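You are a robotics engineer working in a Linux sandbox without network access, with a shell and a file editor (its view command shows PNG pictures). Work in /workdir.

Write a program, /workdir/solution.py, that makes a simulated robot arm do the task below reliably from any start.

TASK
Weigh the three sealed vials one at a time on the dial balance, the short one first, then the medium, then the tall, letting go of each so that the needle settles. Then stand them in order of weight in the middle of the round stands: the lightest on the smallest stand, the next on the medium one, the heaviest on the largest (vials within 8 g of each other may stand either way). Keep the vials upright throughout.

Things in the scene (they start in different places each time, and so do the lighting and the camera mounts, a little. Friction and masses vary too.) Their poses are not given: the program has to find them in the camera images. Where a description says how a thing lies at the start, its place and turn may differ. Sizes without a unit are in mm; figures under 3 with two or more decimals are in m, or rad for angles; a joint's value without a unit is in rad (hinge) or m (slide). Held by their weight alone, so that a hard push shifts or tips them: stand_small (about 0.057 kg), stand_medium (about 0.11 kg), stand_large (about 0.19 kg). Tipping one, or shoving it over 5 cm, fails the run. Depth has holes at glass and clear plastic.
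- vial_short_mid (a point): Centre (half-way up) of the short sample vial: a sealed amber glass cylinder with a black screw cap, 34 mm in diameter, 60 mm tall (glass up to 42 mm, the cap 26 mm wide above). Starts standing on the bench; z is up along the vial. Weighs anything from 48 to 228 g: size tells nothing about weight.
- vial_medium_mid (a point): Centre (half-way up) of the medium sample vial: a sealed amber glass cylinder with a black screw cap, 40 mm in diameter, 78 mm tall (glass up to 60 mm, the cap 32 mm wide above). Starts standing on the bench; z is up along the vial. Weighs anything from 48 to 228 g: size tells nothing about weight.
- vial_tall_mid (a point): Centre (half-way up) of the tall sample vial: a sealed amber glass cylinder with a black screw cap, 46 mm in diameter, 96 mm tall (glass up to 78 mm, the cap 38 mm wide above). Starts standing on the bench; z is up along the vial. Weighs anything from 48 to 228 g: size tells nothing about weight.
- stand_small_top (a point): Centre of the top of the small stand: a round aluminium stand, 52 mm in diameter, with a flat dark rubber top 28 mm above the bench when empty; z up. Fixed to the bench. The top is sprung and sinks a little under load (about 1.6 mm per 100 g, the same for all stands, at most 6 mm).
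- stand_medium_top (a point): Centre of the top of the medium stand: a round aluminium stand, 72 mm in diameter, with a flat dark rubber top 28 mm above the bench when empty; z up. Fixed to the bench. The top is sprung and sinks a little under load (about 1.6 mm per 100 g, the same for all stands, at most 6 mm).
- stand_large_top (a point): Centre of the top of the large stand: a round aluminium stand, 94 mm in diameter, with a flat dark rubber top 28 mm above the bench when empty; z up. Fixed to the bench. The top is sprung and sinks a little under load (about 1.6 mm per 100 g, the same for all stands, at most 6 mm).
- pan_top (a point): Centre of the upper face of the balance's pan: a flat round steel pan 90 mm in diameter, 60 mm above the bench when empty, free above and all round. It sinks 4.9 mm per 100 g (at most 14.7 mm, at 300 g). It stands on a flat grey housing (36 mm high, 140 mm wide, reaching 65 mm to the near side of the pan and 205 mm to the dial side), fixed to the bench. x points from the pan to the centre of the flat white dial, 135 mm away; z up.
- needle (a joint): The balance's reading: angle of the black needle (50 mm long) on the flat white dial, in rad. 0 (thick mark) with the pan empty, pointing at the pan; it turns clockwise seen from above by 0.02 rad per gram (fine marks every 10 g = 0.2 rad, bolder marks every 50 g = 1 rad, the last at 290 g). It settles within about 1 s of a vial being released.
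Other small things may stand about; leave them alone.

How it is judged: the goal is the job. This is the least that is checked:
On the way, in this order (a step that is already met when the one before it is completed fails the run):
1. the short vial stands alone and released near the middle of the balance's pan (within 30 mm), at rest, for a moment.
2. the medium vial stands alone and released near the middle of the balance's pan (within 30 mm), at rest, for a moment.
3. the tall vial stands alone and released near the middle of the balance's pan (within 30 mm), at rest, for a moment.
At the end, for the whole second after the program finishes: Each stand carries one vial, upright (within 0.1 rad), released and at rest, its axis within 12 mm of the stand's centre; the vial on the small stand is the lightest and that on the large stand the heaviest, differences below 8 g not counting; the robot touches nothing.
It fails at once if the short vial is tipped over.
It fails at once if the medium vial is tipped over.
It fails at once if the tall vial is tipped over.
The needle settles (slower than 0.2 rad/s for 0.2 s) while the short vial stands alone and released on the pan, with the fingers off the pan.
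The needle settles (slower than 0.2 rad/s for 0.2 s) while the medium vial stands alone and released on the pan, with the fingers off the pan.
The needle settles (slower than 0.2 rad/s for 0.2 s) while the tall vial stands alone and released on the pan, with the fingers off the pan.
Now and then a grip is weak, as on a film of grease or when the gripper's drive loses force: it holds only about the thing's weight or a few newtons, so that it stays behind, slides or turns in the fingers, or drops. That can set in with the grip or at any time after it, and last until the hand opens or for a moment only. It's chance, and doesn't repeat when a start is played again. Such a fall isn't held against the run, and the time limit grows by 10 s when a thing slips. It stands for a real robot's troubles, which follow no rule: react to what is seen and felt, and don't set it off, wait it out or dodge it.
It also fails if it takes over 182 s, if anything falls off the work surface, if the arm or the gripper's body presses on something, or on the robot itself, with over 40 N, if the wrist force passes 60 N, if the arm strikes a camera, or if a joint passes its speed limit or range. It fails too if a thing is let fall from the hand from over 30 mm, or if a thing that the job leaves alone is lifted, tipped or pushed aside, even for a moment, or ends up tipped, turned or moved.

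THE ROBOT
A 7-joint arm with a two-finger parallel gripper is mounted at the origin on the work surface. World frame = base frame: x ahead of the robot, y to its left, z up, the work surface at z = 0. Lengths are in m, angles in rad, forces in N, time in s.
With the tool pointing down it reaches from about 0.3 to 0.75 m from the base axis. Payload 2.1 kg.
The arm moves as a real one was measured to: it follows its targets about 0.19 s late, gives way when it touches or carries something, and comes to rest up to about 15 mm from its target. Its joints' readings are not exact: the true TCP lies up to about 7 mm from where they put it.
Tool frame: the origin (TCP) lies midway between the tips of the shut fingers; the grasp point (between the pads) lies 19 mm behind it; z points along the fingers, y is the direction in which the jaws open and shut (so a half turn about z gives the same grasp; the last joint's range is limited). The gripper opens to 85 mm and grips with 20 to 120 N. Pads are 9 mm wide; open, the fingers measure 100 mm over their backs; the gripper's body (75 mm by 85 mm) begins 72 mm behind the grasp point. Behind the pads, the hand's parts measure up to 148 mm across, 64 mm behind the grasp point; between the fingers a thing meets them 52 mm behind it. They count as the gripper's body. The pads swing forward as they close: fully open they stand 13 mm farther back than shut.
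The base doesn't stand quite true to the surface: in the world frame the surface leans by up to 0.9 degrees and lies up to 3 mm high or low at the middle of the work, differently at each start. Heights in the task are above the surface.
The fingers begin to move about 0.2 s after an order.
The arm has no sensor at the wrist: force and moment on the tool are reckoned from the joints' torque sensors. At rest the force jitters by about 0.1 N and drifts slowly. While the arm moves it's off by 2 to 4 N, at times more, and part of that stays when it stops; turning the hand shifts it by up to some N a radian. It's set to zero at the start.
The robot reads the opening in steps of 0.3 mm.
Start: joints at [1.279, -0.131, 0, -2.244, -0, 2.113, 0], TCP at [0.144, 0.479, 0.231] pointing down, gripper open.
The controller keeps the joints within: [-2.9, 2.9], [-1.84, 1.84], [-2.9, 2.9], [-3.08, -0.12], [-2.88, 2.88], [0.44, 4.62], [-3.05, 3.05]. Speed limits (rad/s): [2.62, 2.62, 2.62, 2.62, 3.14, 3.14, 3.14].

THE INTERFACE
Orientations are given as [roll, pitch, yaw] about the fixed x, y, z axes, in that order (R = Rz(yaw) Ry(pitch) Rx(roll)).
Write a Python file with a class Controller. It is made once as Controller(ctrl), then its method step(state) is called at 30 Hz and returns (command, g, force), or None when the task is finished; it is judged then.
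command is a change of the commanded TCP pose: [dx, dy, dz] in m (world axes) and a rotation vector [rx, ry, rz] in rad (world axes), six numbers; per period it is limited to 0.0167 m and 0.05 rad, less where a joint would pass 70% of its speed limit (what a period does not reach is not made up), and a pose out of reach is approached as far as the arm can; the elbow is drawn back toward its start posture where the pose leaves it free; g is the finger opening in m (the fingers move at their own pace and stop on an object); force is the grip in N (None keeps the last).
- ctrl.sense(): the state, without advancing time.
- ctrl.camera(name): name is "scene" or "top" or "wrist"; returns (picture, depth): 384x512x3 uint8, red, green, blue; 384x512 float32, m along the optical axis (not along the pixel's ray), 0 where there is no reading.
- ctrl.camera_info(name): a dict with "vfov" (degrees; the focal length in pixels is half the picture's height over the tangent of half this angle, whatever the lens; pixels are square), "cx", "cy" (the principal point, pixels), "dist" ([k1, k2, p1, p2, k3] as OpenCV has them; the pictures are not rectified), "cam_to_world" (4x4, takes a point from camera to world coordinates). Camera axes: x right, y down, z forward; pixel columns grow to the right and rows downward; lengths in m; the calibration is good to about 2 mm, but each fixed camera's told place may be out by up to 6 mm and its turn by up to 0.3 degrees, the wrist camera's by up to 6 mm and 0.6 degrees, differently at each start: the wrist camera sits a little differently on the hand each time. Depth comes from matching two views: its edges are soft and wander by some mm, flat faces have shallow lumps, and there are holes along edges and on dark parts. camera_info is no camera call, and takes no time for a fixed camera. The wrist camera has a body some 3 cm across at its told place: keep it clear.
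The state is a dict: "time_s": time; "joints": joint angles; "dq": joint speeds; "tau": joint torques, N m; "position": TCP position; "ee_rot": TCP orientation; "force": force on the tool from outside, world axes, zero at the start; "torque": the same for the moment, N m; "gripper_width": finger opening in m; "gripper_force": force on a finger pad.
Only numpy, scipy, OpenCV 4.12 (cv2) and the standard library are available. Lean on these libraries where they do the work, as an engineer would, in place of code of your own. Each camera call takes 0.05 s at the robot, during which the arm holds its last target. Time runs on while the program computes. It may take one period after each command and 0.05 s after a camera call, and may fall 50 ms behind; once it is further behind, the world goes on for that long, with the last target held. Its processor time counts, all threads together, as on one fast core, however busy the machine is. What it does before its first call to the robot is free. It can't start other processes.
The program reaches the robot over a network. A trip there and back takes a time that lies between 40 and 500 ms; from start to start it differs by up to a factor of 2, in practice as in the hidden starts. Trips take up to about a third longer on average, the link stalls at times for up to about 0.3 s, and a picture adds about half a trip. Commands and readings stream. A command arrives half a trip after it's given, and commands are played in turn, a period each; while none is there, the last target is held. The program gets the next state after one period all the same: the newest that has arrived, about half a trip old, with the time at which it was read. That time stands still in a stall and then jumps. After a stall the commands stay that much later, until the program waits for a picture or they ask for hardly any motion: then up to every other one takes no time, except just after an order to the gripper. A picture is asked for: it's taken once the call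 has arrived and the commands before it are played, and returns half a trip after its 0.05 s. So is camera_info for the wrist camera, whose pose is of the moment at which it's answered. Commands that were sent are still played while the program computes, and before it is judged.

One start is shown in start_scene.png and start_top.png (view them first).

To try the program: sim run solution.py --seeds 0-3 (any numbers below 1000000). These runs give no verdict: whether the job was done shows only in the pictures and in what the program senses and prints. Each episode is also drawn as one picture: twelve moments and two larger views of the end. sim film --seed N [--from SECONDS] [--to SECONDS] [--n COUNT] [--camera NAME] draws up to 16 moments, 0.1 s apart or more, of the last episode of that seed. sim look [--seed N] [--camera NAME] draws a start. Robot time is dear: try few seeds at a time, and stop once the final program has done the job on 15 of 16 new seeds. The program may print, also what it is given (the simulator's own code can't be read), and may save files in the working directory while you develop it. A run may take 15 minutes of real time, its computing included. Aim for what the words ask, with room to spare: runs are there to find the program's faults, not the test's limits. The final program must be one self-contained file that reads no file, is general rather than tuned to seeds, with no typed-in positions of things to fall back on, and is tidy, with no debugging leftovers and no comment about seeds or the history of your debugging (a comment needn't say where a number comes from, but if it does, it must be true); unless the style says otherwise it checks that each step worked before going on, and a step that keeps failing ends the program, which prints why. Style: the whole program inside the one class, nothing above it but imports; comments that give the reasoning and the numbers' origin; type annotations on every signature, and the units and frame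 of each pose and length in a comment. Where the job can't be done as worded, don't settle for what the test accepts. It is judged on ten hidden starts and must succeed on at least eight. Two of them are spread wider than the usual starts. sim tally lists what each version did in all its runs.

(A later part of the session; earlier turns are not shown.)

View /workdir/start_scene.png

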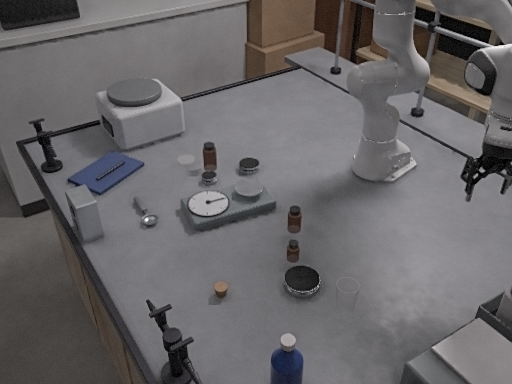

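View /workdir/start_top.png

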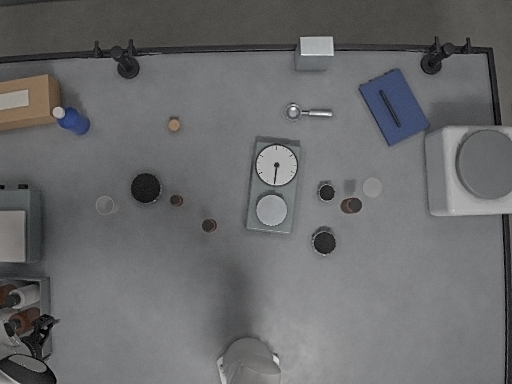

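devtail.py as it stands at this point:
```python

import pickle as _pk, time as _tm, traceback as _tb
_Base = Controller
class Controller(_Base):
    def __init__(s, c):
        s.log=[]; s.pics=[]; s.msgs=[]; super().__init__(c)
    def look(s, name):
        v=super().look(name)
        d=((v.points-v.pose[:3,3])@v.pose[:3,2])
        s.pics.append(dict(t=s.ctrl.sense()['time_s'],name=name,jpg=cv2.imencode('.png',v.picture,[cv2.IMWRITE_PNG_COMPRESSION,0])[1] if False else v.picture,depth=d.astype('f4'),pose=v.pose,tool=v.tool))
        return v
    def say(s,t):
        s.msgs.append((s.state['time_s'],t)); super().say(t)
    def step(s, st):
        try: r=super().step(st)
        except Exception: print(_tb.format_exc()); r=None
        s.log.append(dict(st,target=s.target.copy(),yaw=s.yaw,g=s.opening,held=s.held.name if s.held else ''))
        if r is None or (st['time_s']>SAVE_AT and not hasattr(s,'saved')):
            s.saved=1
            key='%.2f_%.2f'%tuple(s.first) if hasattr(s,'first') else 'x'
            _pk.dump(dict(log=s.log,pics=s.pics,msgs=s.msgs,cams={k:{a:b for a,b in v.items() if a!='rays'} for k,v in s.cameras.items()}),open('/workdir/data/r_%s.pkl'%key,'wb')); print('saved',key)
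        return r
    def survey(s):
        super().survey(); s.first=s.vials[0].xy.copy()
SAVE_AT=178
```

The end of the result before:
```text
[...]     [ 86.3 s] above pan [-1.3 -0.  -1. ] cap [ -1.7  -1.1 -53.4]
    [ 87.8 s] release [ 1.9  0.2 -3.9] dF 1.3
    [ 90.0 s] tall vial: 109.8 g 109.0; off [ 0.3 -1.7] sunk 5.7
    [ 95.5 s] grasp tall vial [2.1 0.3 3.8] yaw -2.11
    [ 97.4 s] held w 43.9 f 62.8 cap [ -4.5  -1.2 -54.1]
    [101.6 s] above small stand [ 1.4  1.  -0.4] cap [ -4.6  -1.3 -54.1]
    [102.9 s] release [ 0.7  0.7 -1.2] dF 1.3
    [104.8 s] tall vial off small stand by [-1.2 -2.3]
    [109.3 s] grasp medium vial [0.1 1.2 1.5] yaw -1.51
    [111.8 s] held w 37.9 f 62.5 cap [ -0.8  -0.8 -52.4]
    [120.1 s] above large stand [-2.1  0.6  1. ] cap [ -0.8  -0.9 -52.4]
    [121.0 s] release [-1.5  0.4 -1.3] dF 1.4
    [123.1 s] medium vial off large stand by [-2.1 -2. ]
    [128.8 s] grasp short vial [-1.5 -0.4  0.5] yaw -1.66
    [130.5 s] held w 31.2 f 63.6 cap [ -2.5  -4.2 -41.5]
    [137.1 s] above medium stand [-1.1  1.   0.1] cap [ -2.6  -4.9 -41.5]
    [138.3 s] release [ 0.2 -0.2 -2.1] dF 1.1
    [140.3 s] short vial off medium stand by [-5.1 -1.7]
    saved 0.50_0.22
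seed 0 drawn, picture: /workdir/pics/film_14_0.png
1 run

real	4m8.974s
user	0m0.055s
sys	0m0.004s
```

View /workdir/pics/film_14_0.png

```bash
cd /workdir; cat > show.py <<'E'
import pickle,sys,cv2,numpy as np
d=pickle.load(open('data/r_%s.pkl'%sys.argv[1],'rb'));a,b=float(sys.argv[2]),float(sys.argv[3])
r=[]
for p in d['pics']:
    if a<=p['t']<=b:
        z=np.nan_to_num(p['depth']);c=cv2.applyColorMap(np.clip((z-.08)/.25*255,0,255).astype('u1'),cv2.COLORMAP_TURBO); c[z==0]=0
        im=np.hstack([p['jpg'][...,::-1],c]);cv2.putText(im,'%.1f'%p['t'],(5,25),0,.8,(0,0,255),2);r.append(im)
r=r[:8]
if len(r)%2:r.append(r[0]*0)
cv2.imwrite('m.png',np.vstack([np.hstack(r[i:i+2]) for i in range(0,len(r),2)]))
E
cat > tr.py <<'E'
import pickle,sys,numpy as np
from scipy.spatial.transform import Rotation as R
np.set_printoptions(suppress=True,linewidth=200)
d=pickle.load(open('data/r_%s.pkl'%sys.argv[1],'rb'));a,b=float(sys.argv[2]),float(sys.argv[3]);k=int(sys.argv[4])
for l in [l for l in d['log'] if a<=l['time_s']<=b][::k]:
    print('%.2f'%l['time_s'],(l['target']*1e3).round(0),((l['position']-l['target'])*1e3).round(1),'tilt',(R.from_euler('xyz',l['ee_rot']).as_matrix()[:2,2]*1e3).round(0),'F',l['force'].round(1),'g %.0f w %.1f f %.1f'%(l['g']*1e3,l['gripper_width']*1e3,l['gripper_force']))
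E
python3 show.py 0.50_0.22 10 31; python3 tr.py 0.50_0.22 8 33 5
```

View /workdir/m.png

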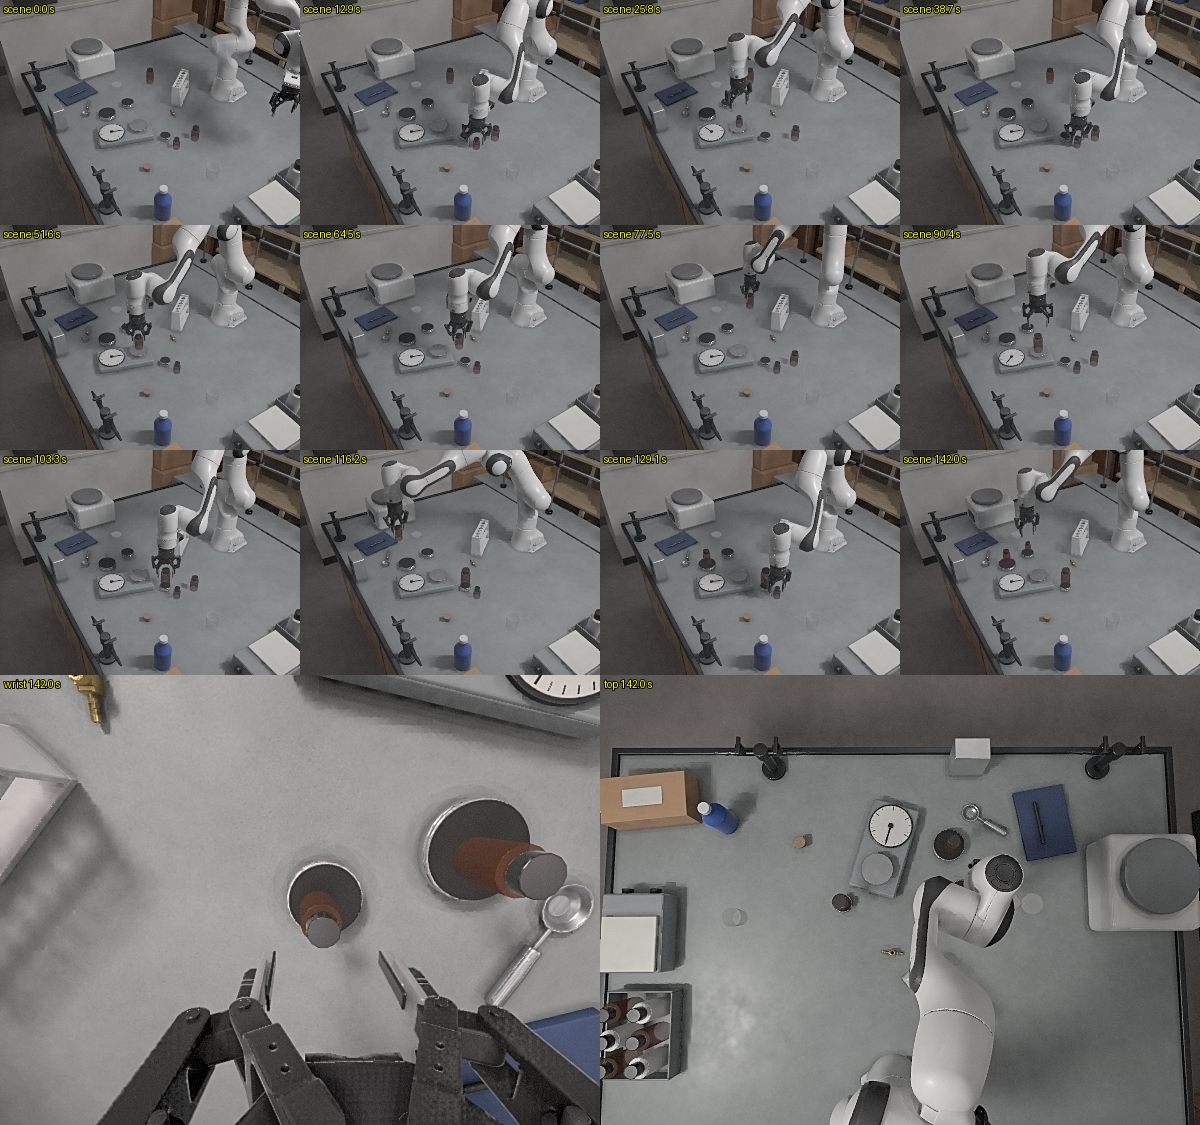

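```text
8.01 [604.  48. 132.] [ 0.3 -0.9  0.2] tilt [0. 1.] F [  1.7 -10.4  -0.7] g 85 w 85.1 f 0.0
8.18 [604.  48. 132.] [ 0.1  1.3 -0. ] tilt [-0.  2.] F [  1.7 -10.4  -0.5] g 85 w 85.1 f 0.0
8.34 [604.  48. 132.] [-0.3  3.6 -0.7] tilt [-2.  6.] F [  1.1 -11.    0.4] g 85 w 85.1 f 0.0
8.72 [600.  55. 131.] [ 3.6 -3.7 -0.7] tilt [-4. 14.] F [  1.1 -10.8   0.2] g 85 w 85.1 f 0.0
8.89 [583.  82. 126.] [ 19.8 -30.5   3.8] tilt [-5. 15.] F [  1.  -10.8   0.2] g 85 w 85.1 f 0.0
9.06 [559. 122. 119.] [ 42.4 -63.8   9.5] tilt [-8. 13.] F [ -0.1 -13.    0. ] g 85 w 85.1 f 0.0
9.22 [533. 165. 111.] [ 55.4 -83.4  10.4] tilt [-25.  11.] F [ -0.2 -13.2   0.3] g 85 w 85.1 f 0.0
9.39 [511. 201. 105.] [ 54.4 -76.3   8.8] tilt [-31.   7.] F [ -0.8 -11.7  -1.1] g 85 w 85.1 f 0.0
9.56 [499. 220. 102.] [ 37.9 -47.5   4.8] tilt [-30.   2.] F [ -2.4 -11.5  -0.7] g 85 w 85.1 f 0.0
9.72 [498. 222. 101.] [ 14.1 -12.8  -0.5] tilt [-25.  -3.] F [ -2.9 -11.5  -0.8] g 85 w 85.1 f 0.0
9.89 [498. 222. 101.] [ 0.9  3.8 -3.5] tilt [-20.  -5.] F [ -3.9 -10.9   0.5] g 85 w 85.1 f 0.0
10.06 [498. 222. 101.] [-0.6  3.8 -3. ] tilt [-16.  -5.] F [ -3.4 -11.3   0.6] g 62 w 85.1 f 0.0
10.43 [497. 221.  89.] [ 1.5  1.3 11.9] tilt [-9. -4.] F [ -3.5 -10.9   0.2] g 62 w 85.1 f 0.0
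10.60 [496. 220.  79.] [ 2.3  1.6 20.8] tilt [-7. -3.] F [ -3.1 -10.4   0.8] g 62 w 82.4 f 0.0
10.77 [496. 220.  79.] [-0.3 -0.7 14.3] tilt [-2. -1.] F [ -3.6 -10.5   1.5] g 62 w 62.0 f 0.0
10.93 [496. 220.  79.] [-3.7 -2.8  6.3] tilt [-2. -1.] F [ -3.8 -10.4   0.4] g 62 w 62.0 f 0.0
11.10 [496. 220.  79.] [-4.1 -2.7  4.6] tilt [-2. -1.] F [ -3.5 -10.5   0.7] g 62 w 62.0 f 0.0
11.27 [496. 220.  79.] [-3.8 -2.1  4.7] tilt [-0.  0.] F [ -3.9 -10.6   0.2] g 62 w 62.0 f 0.0
11.43 [496. 220.  79.] [-3.6 -1.6  4.7] tilt [1. 1.] F [ -4.1 -10.6  -0. ] g 62 w 62.0 f 0.0
11.60 [496. 220.  79.] [-3.4 -1.3  3.7] tilt [1. 1.] F [ -4.2 -10.6   0.1] g 62 w 62.0 f 0.0
11.77 [496. 220.  75.] [-3.2 -1.2  6.4] tilt [1. 1.] F [ -4.  -10.7   0.2] g 62 w 62.0 f 0.0
11.93 [496. 220.  62.] [-2.8 -1.1 16.7] tilt [1. 1.] F [ -3.3 -10.5   0.2] g 62 w 62.0 f 0.0
12.10 [496. 220.  46.] [-1.8 -0.8 28.1] tilt [3. 1.] F [ -3.6 -10.8   0.4] g 62 w 62.0 f 0.0
12.27 [496. 220.  32.] [-0.7 -0.8 31.2] tilt [4. 0.] F [ -4.5 -10.    0.1] g 62 w 62.0 f 0.0
12.43 [496. 220.  24.] [-0.3 -1.1 22.9] tilt [ 3. -2.] F [ -4.1 -10.    0.1] g 62 w 62.0 f 0.0
12.60 [496. 220.  23.] [-0.2 -1.3  7.9] tilt [ 1. -5.] F [-2.9 -9.8  0.2] g 62 w 62.0 f 0.0
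12.77 [496. 220.  23.] [ 0.2 -1.  -1.2] tilt [-0. -7.] F [-3.2 -9.7 -0. ] g 62 w 62.0 f 0.0
12.93 [496. 220.  23.] [ 1.3 -0.2 -2.5] tilt [-0. -6.] F [ -3.3 -10.3   0.3] g 62 w 62.0 f 0.0
13.10 [496. 220.  23.] [ 2.5  0.7 -1.6] tilt [ 2. -4.] F [ -3.  -10.4  -0.1] g 62 w 62.0 f 0.0
13.27 [496. 220.  23.] [ 2.6  1.1 -1.4] tilt [ 2. -3.] F [ -3.2 -10.7  -0.2] g 62 w 62.0 f 0.0
13.43 [496. 220.  23.] [ 2.6  1.2 -1.4] tilt [ 2. -2.] F [ -3.5 -10.6  -0.1] g 62 w 62.0 f 0.0
13.60 [496. 220.  23.] [ 2.5  1.2 -1.4] tilt [ 1. -2.] F [ -3.5 -10.7  -0.1] g 62 w 62.0 f 0.0
13.77 [496. 220.  23.] [ 2.5  1.2 -1.5] tilt [ 1. -1.] F [ -3.4 -10.7  -0.1] g 62 w 62.0 f 0.0
13.93 [496. 220.  23.] [ 2.5  1.2 -1.5] tilt [ 1. -1.] F [ -3.4 -10.6   0. ] g 62 w 62.0 f 0.0
14.10 [496. 220.  23.] [ 2.5  1.2 -1.5] tilt [ 1. -0.] F [ -3.5 -10.6   0. ] g 62 w 62.0 f 0.0
14.27 [496. 220.  23.] [ 2.5  1.3 -1.5] tilt [0. 0.] F [ -3.6 -10.7   0. ] g 62 w 62.0 f 0.0
14.43 [496. 220.  23.] [ 2.5  1.3 -1.5] tilt [0. 1.] F [ -3.4 -10.8  -0.2] g 0 w 62.0 f 0.0
14.60 [496. 220.  23.] [ 2.5  1.3 -1.5] tilt [0. 1.] F [ -3.4 -10.6  -0. ] g 0 w 62.0 f 0.0
14.77 [496. 220.  23.] [ 2.4  1.4 -1.5] tilt [-0.  1.] F [ -3.4 -10.6  -0.3] g 0 w 44.9 f 0.0
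14.93 [496. 220.  23.] [ 3.1  1.8 -0.1] tilt [2. 2.] F [ -2.8 -10.7  -2.1] g 0 w 31.2 f 63.0
15.10 [496. 220.  32.] [  1.8   1.2 -10.3] tilt [0. 2.] F [ -3.1 -10.7  -0.4] g 0 w 31.2 f 63.4
15.27 [496. 220.  46.] [  1.9   1.2 -24.3] tilt [0. 2.] F [ -3.1 -10.8  -1.6] g 0 w 31.2 f 63.4
15.43 [496. 220.  48.] [  3.5   2.  -22.7] tilt [6. 4.] F [ -3.8 -11.2  -3.8] g 0 w 31.2 f 63.3
15.60 [496. 220.  48.] [  6.2   3.3 -11.8] tilt [15.  8.] F [ -3.4 -11.4  -3.2] g 0 w 31.2 f 63.3
15.77 [496. 220.  48.] [ 5.8  3.1 -5. ] tilt [18. 10.] F [ -2.2 -10.3  -3.3] g 0 w 31.2 f 63.3
15.93 [496. 220.  48.] [ 3.1  1.7 -5.1] tilt [15.  8.] F [-2.6 -9.3 -3.2] g 0 w 31.2 f 63.3
16.10 [496. 220.  48.] [ 0.7  0.4 -6.5] tilt [11.  6.] F [-2.5 -9.3 -2.8] g 0 w 31.2 f 63.2
16.48 [496. 220.  50.] [-1.2 -0.4 -4.5] tilt [6. 4.] F [-3.1 -9.7 -3.3] g 0 w 31.2 f 63.2
16.65 [496. 220.  70.] [ -1.2  -0.4 -22.6] tilt [6. 4.] F [-3.2 -9.6 -3.4] g 0 w 31.2 f 63.2
16.82 [496. 220.  97.] [ -2.1  -0.8 -47.8] tilt [3. 3.] F [-3.1 -9.8 -4.9] g 0 w 31.2 f 63.2
16.98 [496. 220. 113.] [ -3.6  -1.  -48.6] tilt [-2.  2.] F [ -3.3 -11.1  -4.6] g 0 w 31.2 f 63.2
17.15 [500. 213. 114.] [ -6.7   7.3 -20.4] tilt [-1.  4.] F [ -4.  -10.4  -2.6] g 0 w 31.2 f 63.2
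17.32 [516. 185. 114.] [-21.8  35.4   1.6] tilt [6. 8.] F [ -4.  -10.6  -2.5] g 0 w 31.2 f 63.2
17.48 [540. 143. 114.] [-42.8  70.    5.2] tilt [7. 7.] F [ -5.  -10.4  -3.6] g 0 w 31.2 f 63.2
17.65 [566.  97. 114.] [-56.4  88.5   5.1] tilt [8. 4.] F [-5.7 -9.4 -4.5] g 0 w 31.2 f 63.2
17.82 [587.  60. 114.] [-54.2  80.1   5.2] tilt [12. -2.] F [-4.9 -8.6 -2.2] g 0 w 31.2 f 63.2
17.98 [598.  40. 114.] [-39.9  49.9   4.3] tilt [ 13. -12.] F [ -4.  -10.8  -1.4] g 0 w 31.2 f 63.2
18.15 [600.  38. 110.] [-20.4  12.1   5.7] tilt [ 11. -20.] F [ -3.4 -10.7  -2.6] g 0 w 31.2 f 63.2
18.32 [600.  38. 106.] [-8.6 -6.9  6.1] tilt [  7. -21.] F [ -3.8 -12.2  -2.7] g 0 w 31.2 f 63.2
18.48 [600.  38. 106.] [-6.3 -8.4  0.9] tilt [  1. -21.] F [ -3.6 -11.8  -1.7] g 0 w 31.2 f 63.2
18.65 [600.  38. 106.] [-7.3 -4.7 -3.3] tilt [ -5. -19.] F [ -3.9 -11.4  -2.1] g 0 w 31.2 f 63.2
18.82 [600.  38. 106.] [-6.2 -1.  -3.3] tilt [ -4. -16.] F [ -4.5 -11.3  -2.7] g 0 w 31.2 f 63.2
18.98 [600.  38. 106.] [-3.4  1.  -1.7] tilt [  0. -12.] F [ -4.1 -11.9  -3.1] g 0 w 31.2 f 63.2
19.15 [600.  38. 106.] [-0.9  1.4 -0.5] tilt [  3. -10.] F [ -3.8 -11.5  -3.1] g 0 w 31.2 f 63.2
19.32 [599.  38. 106.] [0.8 1.  0.5] tilt [ 3. -8.] F [ -4.2 -10.9  -3.2] g 0 w 31.2 f 63.2
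19.70 [597.  39.  96.] [ 4.1 -0.8  9.8] tilt [ 2. -5.] F [ -3.9 -10.4  -3. ] g 0 w 31.2 f 63.2
19.87 [595.  39.  87.] [ 6.  -1.2 18.3] tilt [ 1. -5.] F [ -3.9 -10.6  -2.5] g 0 w 31.2 f 63.2
20.03 [595.  39.  87.] [ 3.7 -0.4 12.6] tilt [-9. -4.] F [ -3.3 -10.2  -1.3] g 0 w 31.2 f 63.2
20.20 [595.  39.  87.] [-0.2  0.2  3.8] tilt [-25.  -4.] F [-3.4 -9.8 -2. ] g 0 w 31.2 f 63.2
20.37 [595.  39.  86.] [-1.2  0.4  1.5] tilt [-29.  -3.] F [ -3.6 -10.5  -1.8] g 0 w 31.2 f 63.2
20.53 [595.  39.  84.] [-0.1  0.4  3.7] tilt [-25.  -2.] F [ -3.3 -10.5  -2.1] g 0 w 31.2 f 63.2
20.70 [595.  39.  82.] [1.  0.4 5.4] tilt [-20.  -1.] F [ -3.2 -10.3  -2.3] g 0 w 31.2 f 63.2
20.87 [595.  39.  80.] [0.9 0.4 5.7] tilt [-16.   1.] F [ -3.4 -10.4  -1.8] g 0 w 31.2 f 63.2
21.03 [595.  39.  78.] [0.3 0.5 5.4] tilt [-13.   2.] F [ -3.4 -10.1  -2. ] g 0 w 31.2 f 63.2
21.20 [595.  39.  76.] [-0.3  0.5  5.5] tilt [-10.   3.] F [ -3.6 -10.2  -1.5] g 0 w 31.2 f 63.2
21.37 [595.  39.  74.] [-0.6  0.6  6. ] tilt [-7.  3.] F [-3.8 -9.9 -0.7] g 0 w 31.2 f 63.2
21.53 [595.  39.  72.] [-0.7  0.6  7. ] tilt [-5.  4.] F [-3.9 -9.6 -0.8] g 0 w 31.2 f 63.3
21.70 [595.  39.  72.] [-0.6  0.7  6.5] tilt [-3.  5.] F [-3.9 -9.8 -0.8] g 0 w 31.2 f 63.3
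21.87 [595.  39.  72.] [-0.4  0.7  5. ] tilt [-2.  5.] F [-3.8 -9.5 -0.1] g 62 w 31.2 f 63.3
22.03 [595.  39.  72.] [-0.3  0.7  4. ] tilt [-2.  6.] F [-3.9 -9.5 -0.3] g 62 w 31.2 f 63.3
22.20 [595.  39.  72.] [-0.2  0.7  3.8] tilt [-1.  6.] F [-3.8 -9.5  0.3] g 62 w 38.5 f 0.0
22.37 [595.  39.  76.] [ 0.4  0.9 -0.4] tilt [1. 7.] F [-4.  -9.2  0.4] g 62 w 61.6 f 0.0
22.53 [595.  39. 100.] [  0.5   1.1 -24. ] tilt [1. 8.] F [-3.9 -9.4  0.2] g 62 w 62.0 f 0.0
22.70 [595.  39. 132.] [  1.2   1.1 -55.3] tilt [3. 8.] F [-3.9 -9.5 -1.5] g 62 w 62.0 f 0.0
22.87 [595.  39. 156.] [  6.6   1.7 -64.5] tilt [18. 10.] F [-3.8 -8.8 -2.3] g 62 w 62.0 f 0.0
23.03 [595.  39. 160.] [  8.9   2.5 -37.2] tilt [24. 13.] F [ -4.  -11.6  -1. ] g 62 w 62.0 f 0.0
23.20 [595.  39. 160.] [ 7.4  2.6 -7.7] tilt [28. 16.] F [-5.  -9.7 -0.5] g 62 w 62.0 f 0.0
23.37 [595.  39. 160.] [4.7 2.3 1.8] tilt [26. 17.] F [-4.2 -9.8 -0.8] g 62 w 62.0 f 0.0
23.53 [595.  39. 160.] [2.1 1.7 0.2] tilt [19. 16.] F [-3.8 -9.6 -0.6] g 62 w 62.0 f 0.0
23.70 [595.  39. 160.] [ 0.2  0.9 -1. ] tilt [13. 13.] F [ -3.9 -10.5  -0.1] g 62 w 62.0 f 0.0
24.08 [595.  39. 160.] [-1.6 -0.1 -1.7] tilt [7. 9.] F [ -3.4 -10.5  -1. ] g 62 w 62.0 f 0.0
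24.47 [595.  39. 160.] [-2.1 -0.2 -1.8] tilt [6. 8.] F [ -3.3 -10.7  -0.7] g 85 w 62.0 f 0.0
24.84 [595.  39. 159.] [-2.4 -0.  -0.6] tilt [5. 7.] F [ -3.5 -10.4  -0.5] g 85 w 62.0 f 0.0
25.01 [595.  39. 156.] [-2.5  0.3  2. ] tilt [5. 5.] F [ -3.4 -10.8  -0.6] g 85 w 64.3 f 0.0
25.18 [595.  38. 153.] [-2.5  1.2  5. ] tilt [5. 3.] F [ -2.9 -10.7  -1.1] g 85 w 84.8 f 0.0
25.34 [595.  38. 151.] [-2.5  1.2  7.3] tilt [5. 1.] F [ -2.3 -10.3  -0.8] g 85 w 85.1 f 0.0
25.51 [595.  38. 150.] [-2.8  0.2  6.9] tilt [3. 1.] F [ -1.1 -10.9   0.8] g 85 w 85.1 f 0.0
25.68 [595.  38. 150.] [-3.5 -0.8  4.5] tilt [-1.  1.] F [  0.2 -10.7   0.7] g 85 w 85.1 f 0.0
25.84 [595.  38. 150.] [-4.  -1.2  2.9] tilt [-4.  0.] F [  0.  -10.5   1.4] g 85 w 85.1 f 0.0
26.22 [595.  38. 146.] [-3.4 -1.1  6.2] tilt [-5. -0.] F [ -0.  -10.9   1.4] g 62 w 85.1 f 0.0
26.38 [595.  38. 131.] [-2.8 -1.5 20.9] tilt [-5. -0.] F [ -0.3 -11.1   1.3] g 62 w 85.1 f 0.0
26.55 [594.  39. 127.] [-3.7 -1.6 21.2] tilt [-11.  -0.] F [ -0.4 -11.1   1.4] g 62 w 72.7 f 0.0
26.72 [594.  39. 127.] [-2.9 -1.6  9.4] tilt [-16.  -1.] F [ -0.4 -11.3   0.1] g 62 w 62.0 f 0.0
26.88 [594.  39. 127.] [-2.1 -1.4  0.1] tilt [-19.  -0.] F [ -0.3 -12.1  -0.2] g 62 w 62.0 f 0.0
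26.92 [594.  39. 127.] [-1.9 -1.4 -0.6] tilt [-19.  -0.] F [ -0.2 -11.9  -0.3] g 62 w 62.0 f 0.0
27.22 [594.  39. 125.] [-0.2 -1.3  1.4] tilt [-15.   0.] F [ -0.2 -11.4  -0.5] g 62 w 62.0 f 0.0
27.38 [594.  39. 115.] [ 0.1 -1.2 11.1] tilt [-14.   0.] F [ -0.  -11.5  -0.6] g 62 w 62.0 f 0.0
27.55 [594.  39. 100.] [ 0.2 -1.2 26.3] tilt [-13.   0.] F [ -0.1 -11.4  -0.6] g 62 w 62.0 f 0.0
27.72 [594.  39.  85.] [ 0.9 -0.8 41.9] tilt [-11.   0.] F [ -0.2 -11.4  -0.7] g 62 w 62.0 f 0.0
27.88 [594.  39.  74.] [ 2.8  0.1 48.5] tilt [-6.  1.] F [ -0.6 -10.8   0.6] g 62 w 62.0 f 0.0
28.05 [594.  39.  71.] [ 3.5  1.  37.7] tilt [-4.  2.] F [ -0.2 -10.8   0.6] g 62 w 62.0 f 0.0
28.22 [594.  39.  71.] [ 3.1  1.7 19.8] tilt [-4.  3.] F [ -0.5 -10.7  -0.3] g 62 w 62.0 f 0.0
28.38 [594.  39.  71.] [2.6 2.2 4.9] tilt [-5.  3.] F [  1.  -10.8   0.1] g 62 w 62.0 f 0.0
28.55 [594.  39.  71.] [ 1.9  2.5 -2.9] tilt [-5.  4.] F [  1.  -11.1  -0.1] g 62 w 62.0 f 0.0
28.72 [594.  39.  71.] [ 1.5  2.5 -4.7] tilt [-3.  4.] F [  1.5 -10.5   0.3] g 62 w 62.0 f 0.0
28.88 [594.  39.  71.] [ 1.2  2.1 -5.5] tilt [-2.  4.] F [  1.1 -10.3   0.3] g 62 w 62.0 f 0.0
29.05 [594.  39.  71.] [ 0.8  1.3 -6.2] tilt [-2.  3.] F [  1.1 -10.2   0.1] g 62 w 62.0 f 0.0
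29.22 [594.  39.  71.] [ 0.9  0.5 -6.3] tilt [-1.  2.] F [  1.1 -10.3  -0.2] g 62 w 62.0 f 0.0
29.38 [594.  39.  71.] [ 0.9 -0.2 -6.3] tilt [-1.  2.] F [  1.  -10.3  -0.3] g 62 w 62.0 f 0.0
29.55 [594.  39.  71.] [ 1.  -0.7 -6.2] tilt [-1.  1.] F [  0.8 -10.1  -0.5] g 62 w 62.0 f 0.0
29.72 [594.  39.  71.] [ 1.5 -0.9 -5.1] tilt [1. 1.] F [  1.  -10.3  -1.2] g 62 w 62.0 f 0.0
29.88 [594.  39.  71.] [ 2.5 -0.9 -2.9] tilt [4. 1.] F [  0.4 -10.   -1.2] g 62 w 62.0 f 0.0
30.05 [594.  39.  71.] [ 3.5 -0.6 -0.6] tilt [8. 1.] F [  0.6 -10.4  -1.3] g 62 w 62.0 f 0.0
30.15 [594.  39.  71.] [ 4.  -0.4  0.6] tilt [10.  1.] F [  0.5 -10.5  -1. ] g 62 w 62.0 f 0.0
30.38 [594.  39.  71.] [4.4 0.1 2.6] tilt [13.  1.] F [  0.9 -10.3  -1.4] g 62 w 62.0 f 0.0
30.55 [594.  39.  71.] [3.7 0.4 3.1] tilt [13.  0.] F [  1.2 -10.8  -1.1] g 62 w 62.0 f 0.0
30.72 [594.  39.  71.] [2.7 0.4 3. ] tilt [12.  0.] F [  1.4 -10.4  -0.6] g 0 w 62.0 f 0.0
30.88 [594.  39.  71.] [1.4 0.3 2.4] tilt [10. -0.] F [  1.4 -10.6   0.2] g 0 w 62.0 f 0.0
31.05 [594.  39.  71.] [0.2 0.1 1.4] tilt [ 8. -1.] F [  1.5 -10.7   0.1] g 0 w 62.0 f 0.0
31.22 [594.  39.  71.] [-0.   0.   1.2] tilt [ 8. -1.] F [  1.6 -10.7   0.3] g 0 w 39.9 f 0.0
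31.38 [594.  39.  71.] [-0.  0.  1.] tilt [ 8. -1.] F [  1.7 -10.7   0.3] g 0 w 31.2 f 63.1
31.55 [594.  39.  83.] [ -0.   0. -11.] tilt [ 8. -1.] F [  1.7 -10.8   0.3] g 0 w 31.2 f 63.1
31.72 [594.  39.  95.] [  0.1   0.  -22.8] tilt [ 8. -1.] F [  1.3 -10.6  -0.6] g 0 w 31.2 f 63.1
31.88 [594.  39.  96.] [  0.9   0.  -18.9] tilt [12. -1.] F [  1.5 -10.9  -3.4] g 0 w 31.2 f 63.1
32.05 [594.  39.  96.] [ 0.3 -0.1 -8.6] tilt [13. -2.] F [  0.9 -10.4  -2.4] g 0 w 31.2 f 63.1
32.22 [594.  39.  96.] [-0.1 -0.2 -2.1] tilt [14. -2.] F [  0.7 -10.7  -2.5] g 0 w 31.2 f 63.1
32.62 [594.  39.  99.] [-1.9 -0.5 -6. ] tilt [ 8. -2.] F [  0.8 -10.9  -2.6] g 0 w 31.2 f 63.1
32.79 [594.  39. 113.] [ -2.1  -0.5 -19.2] tilt [ 8. -2.] F [  0.8 -11.   -2.2] g 0 w 31.2 f 63.1
32.96 [592.  43. 114.] [ -0.7  -4.8 -19. ] tilt [ 4. -3.] F [  0.3 -11.1  -3.3] g 0 w 31.2 f 63.1
```

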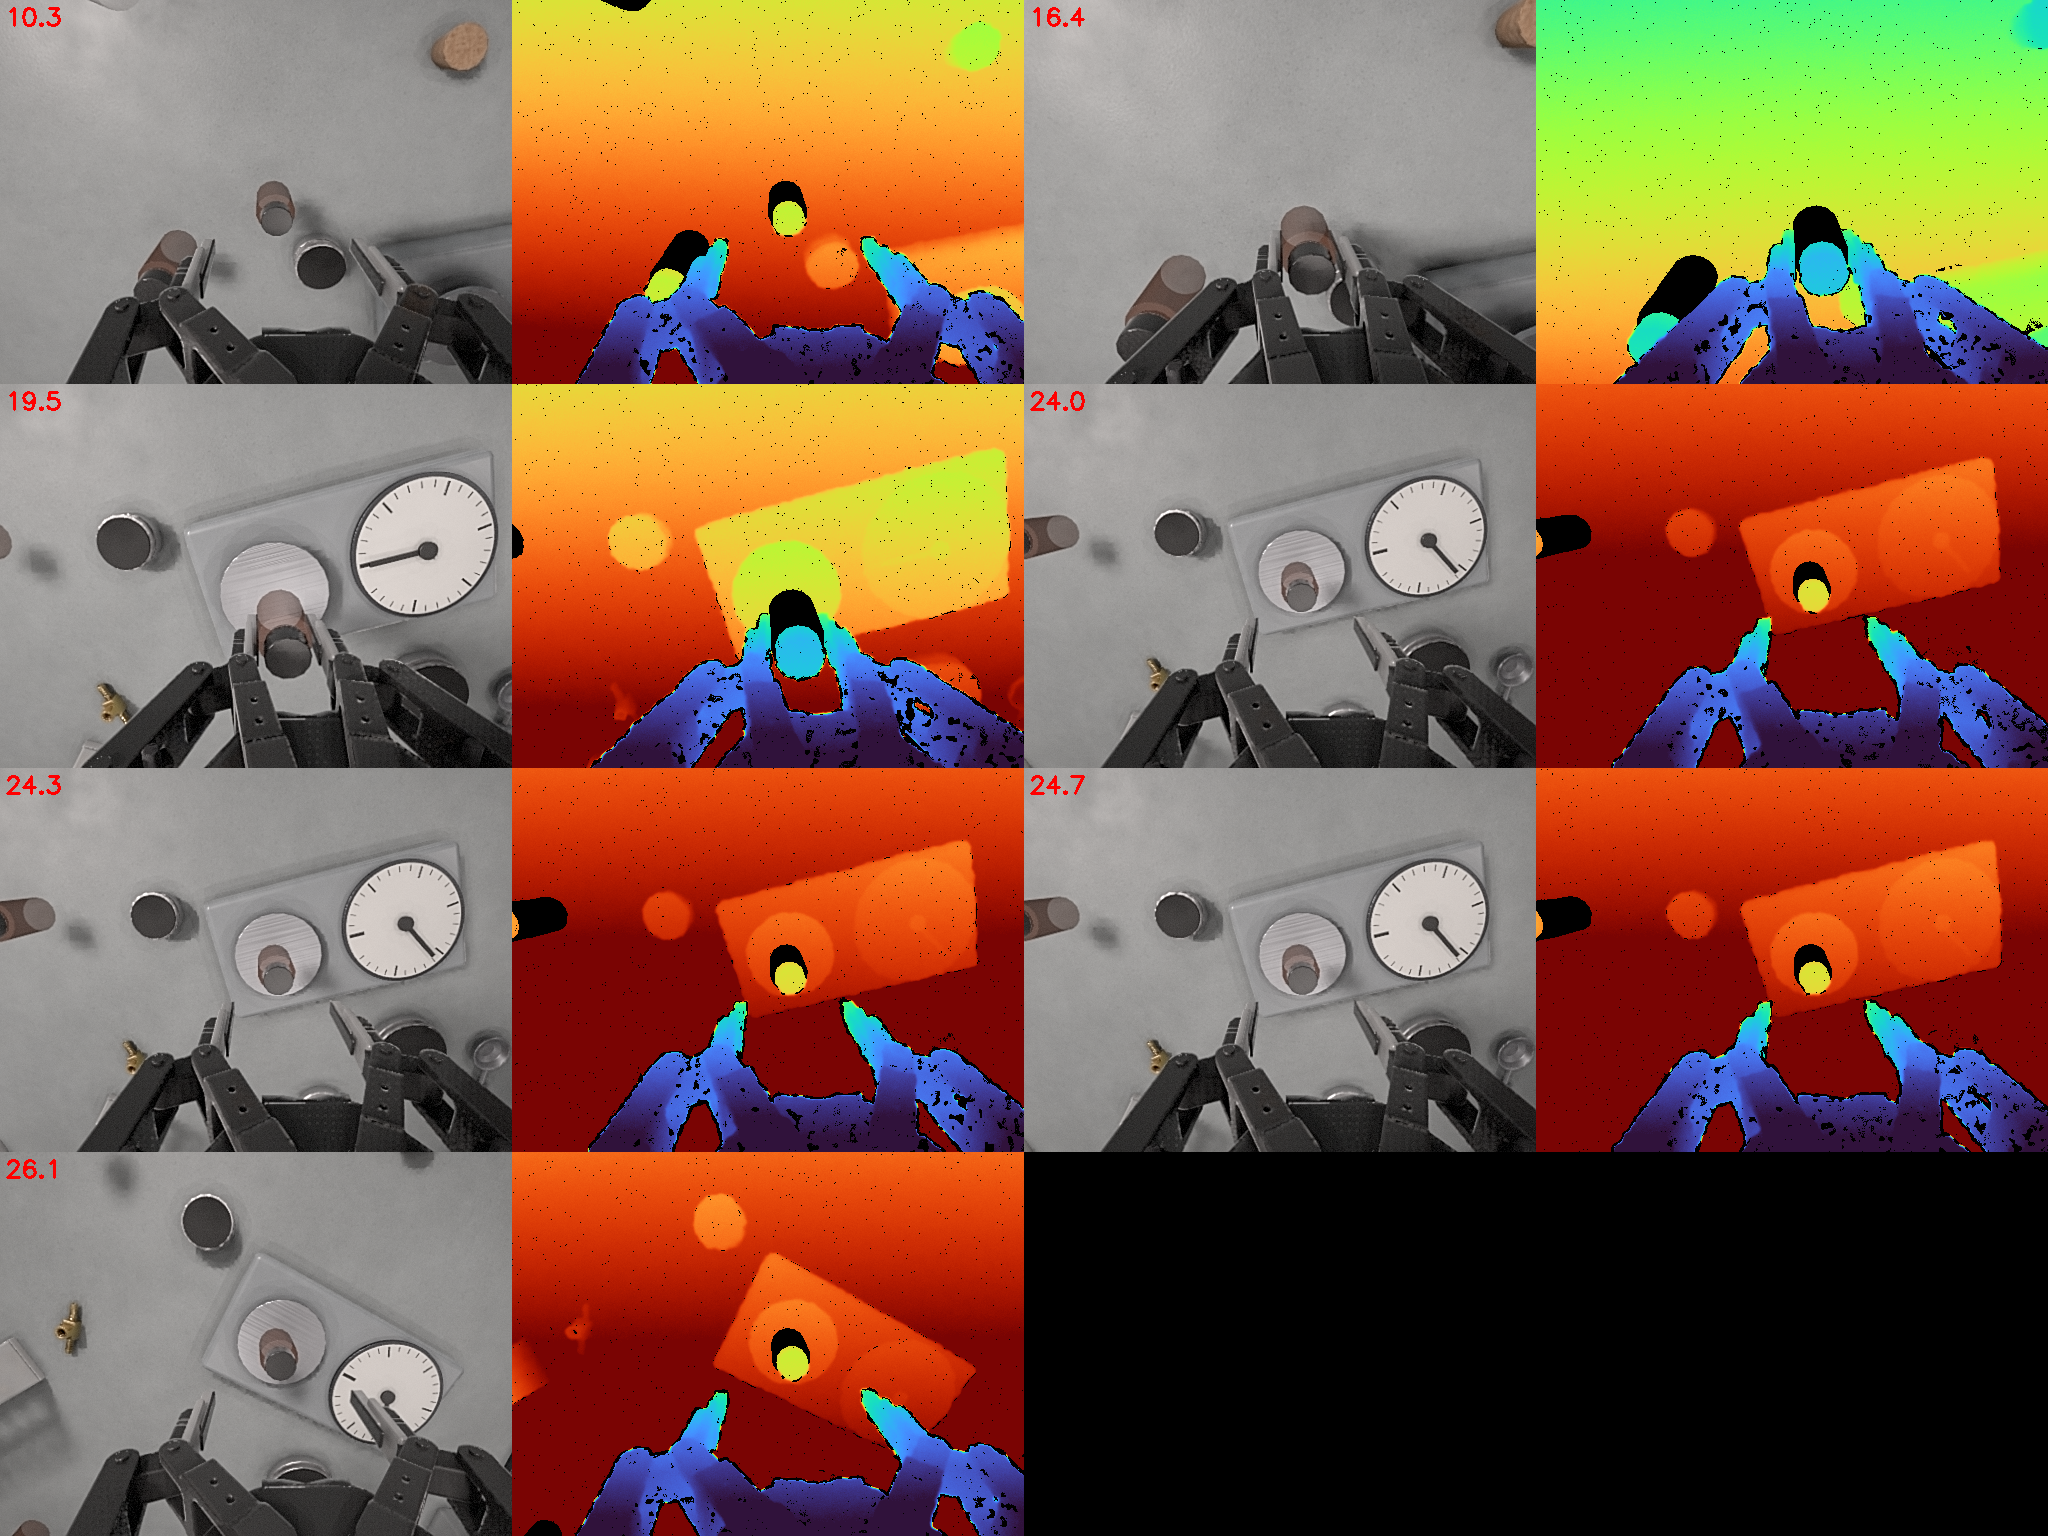

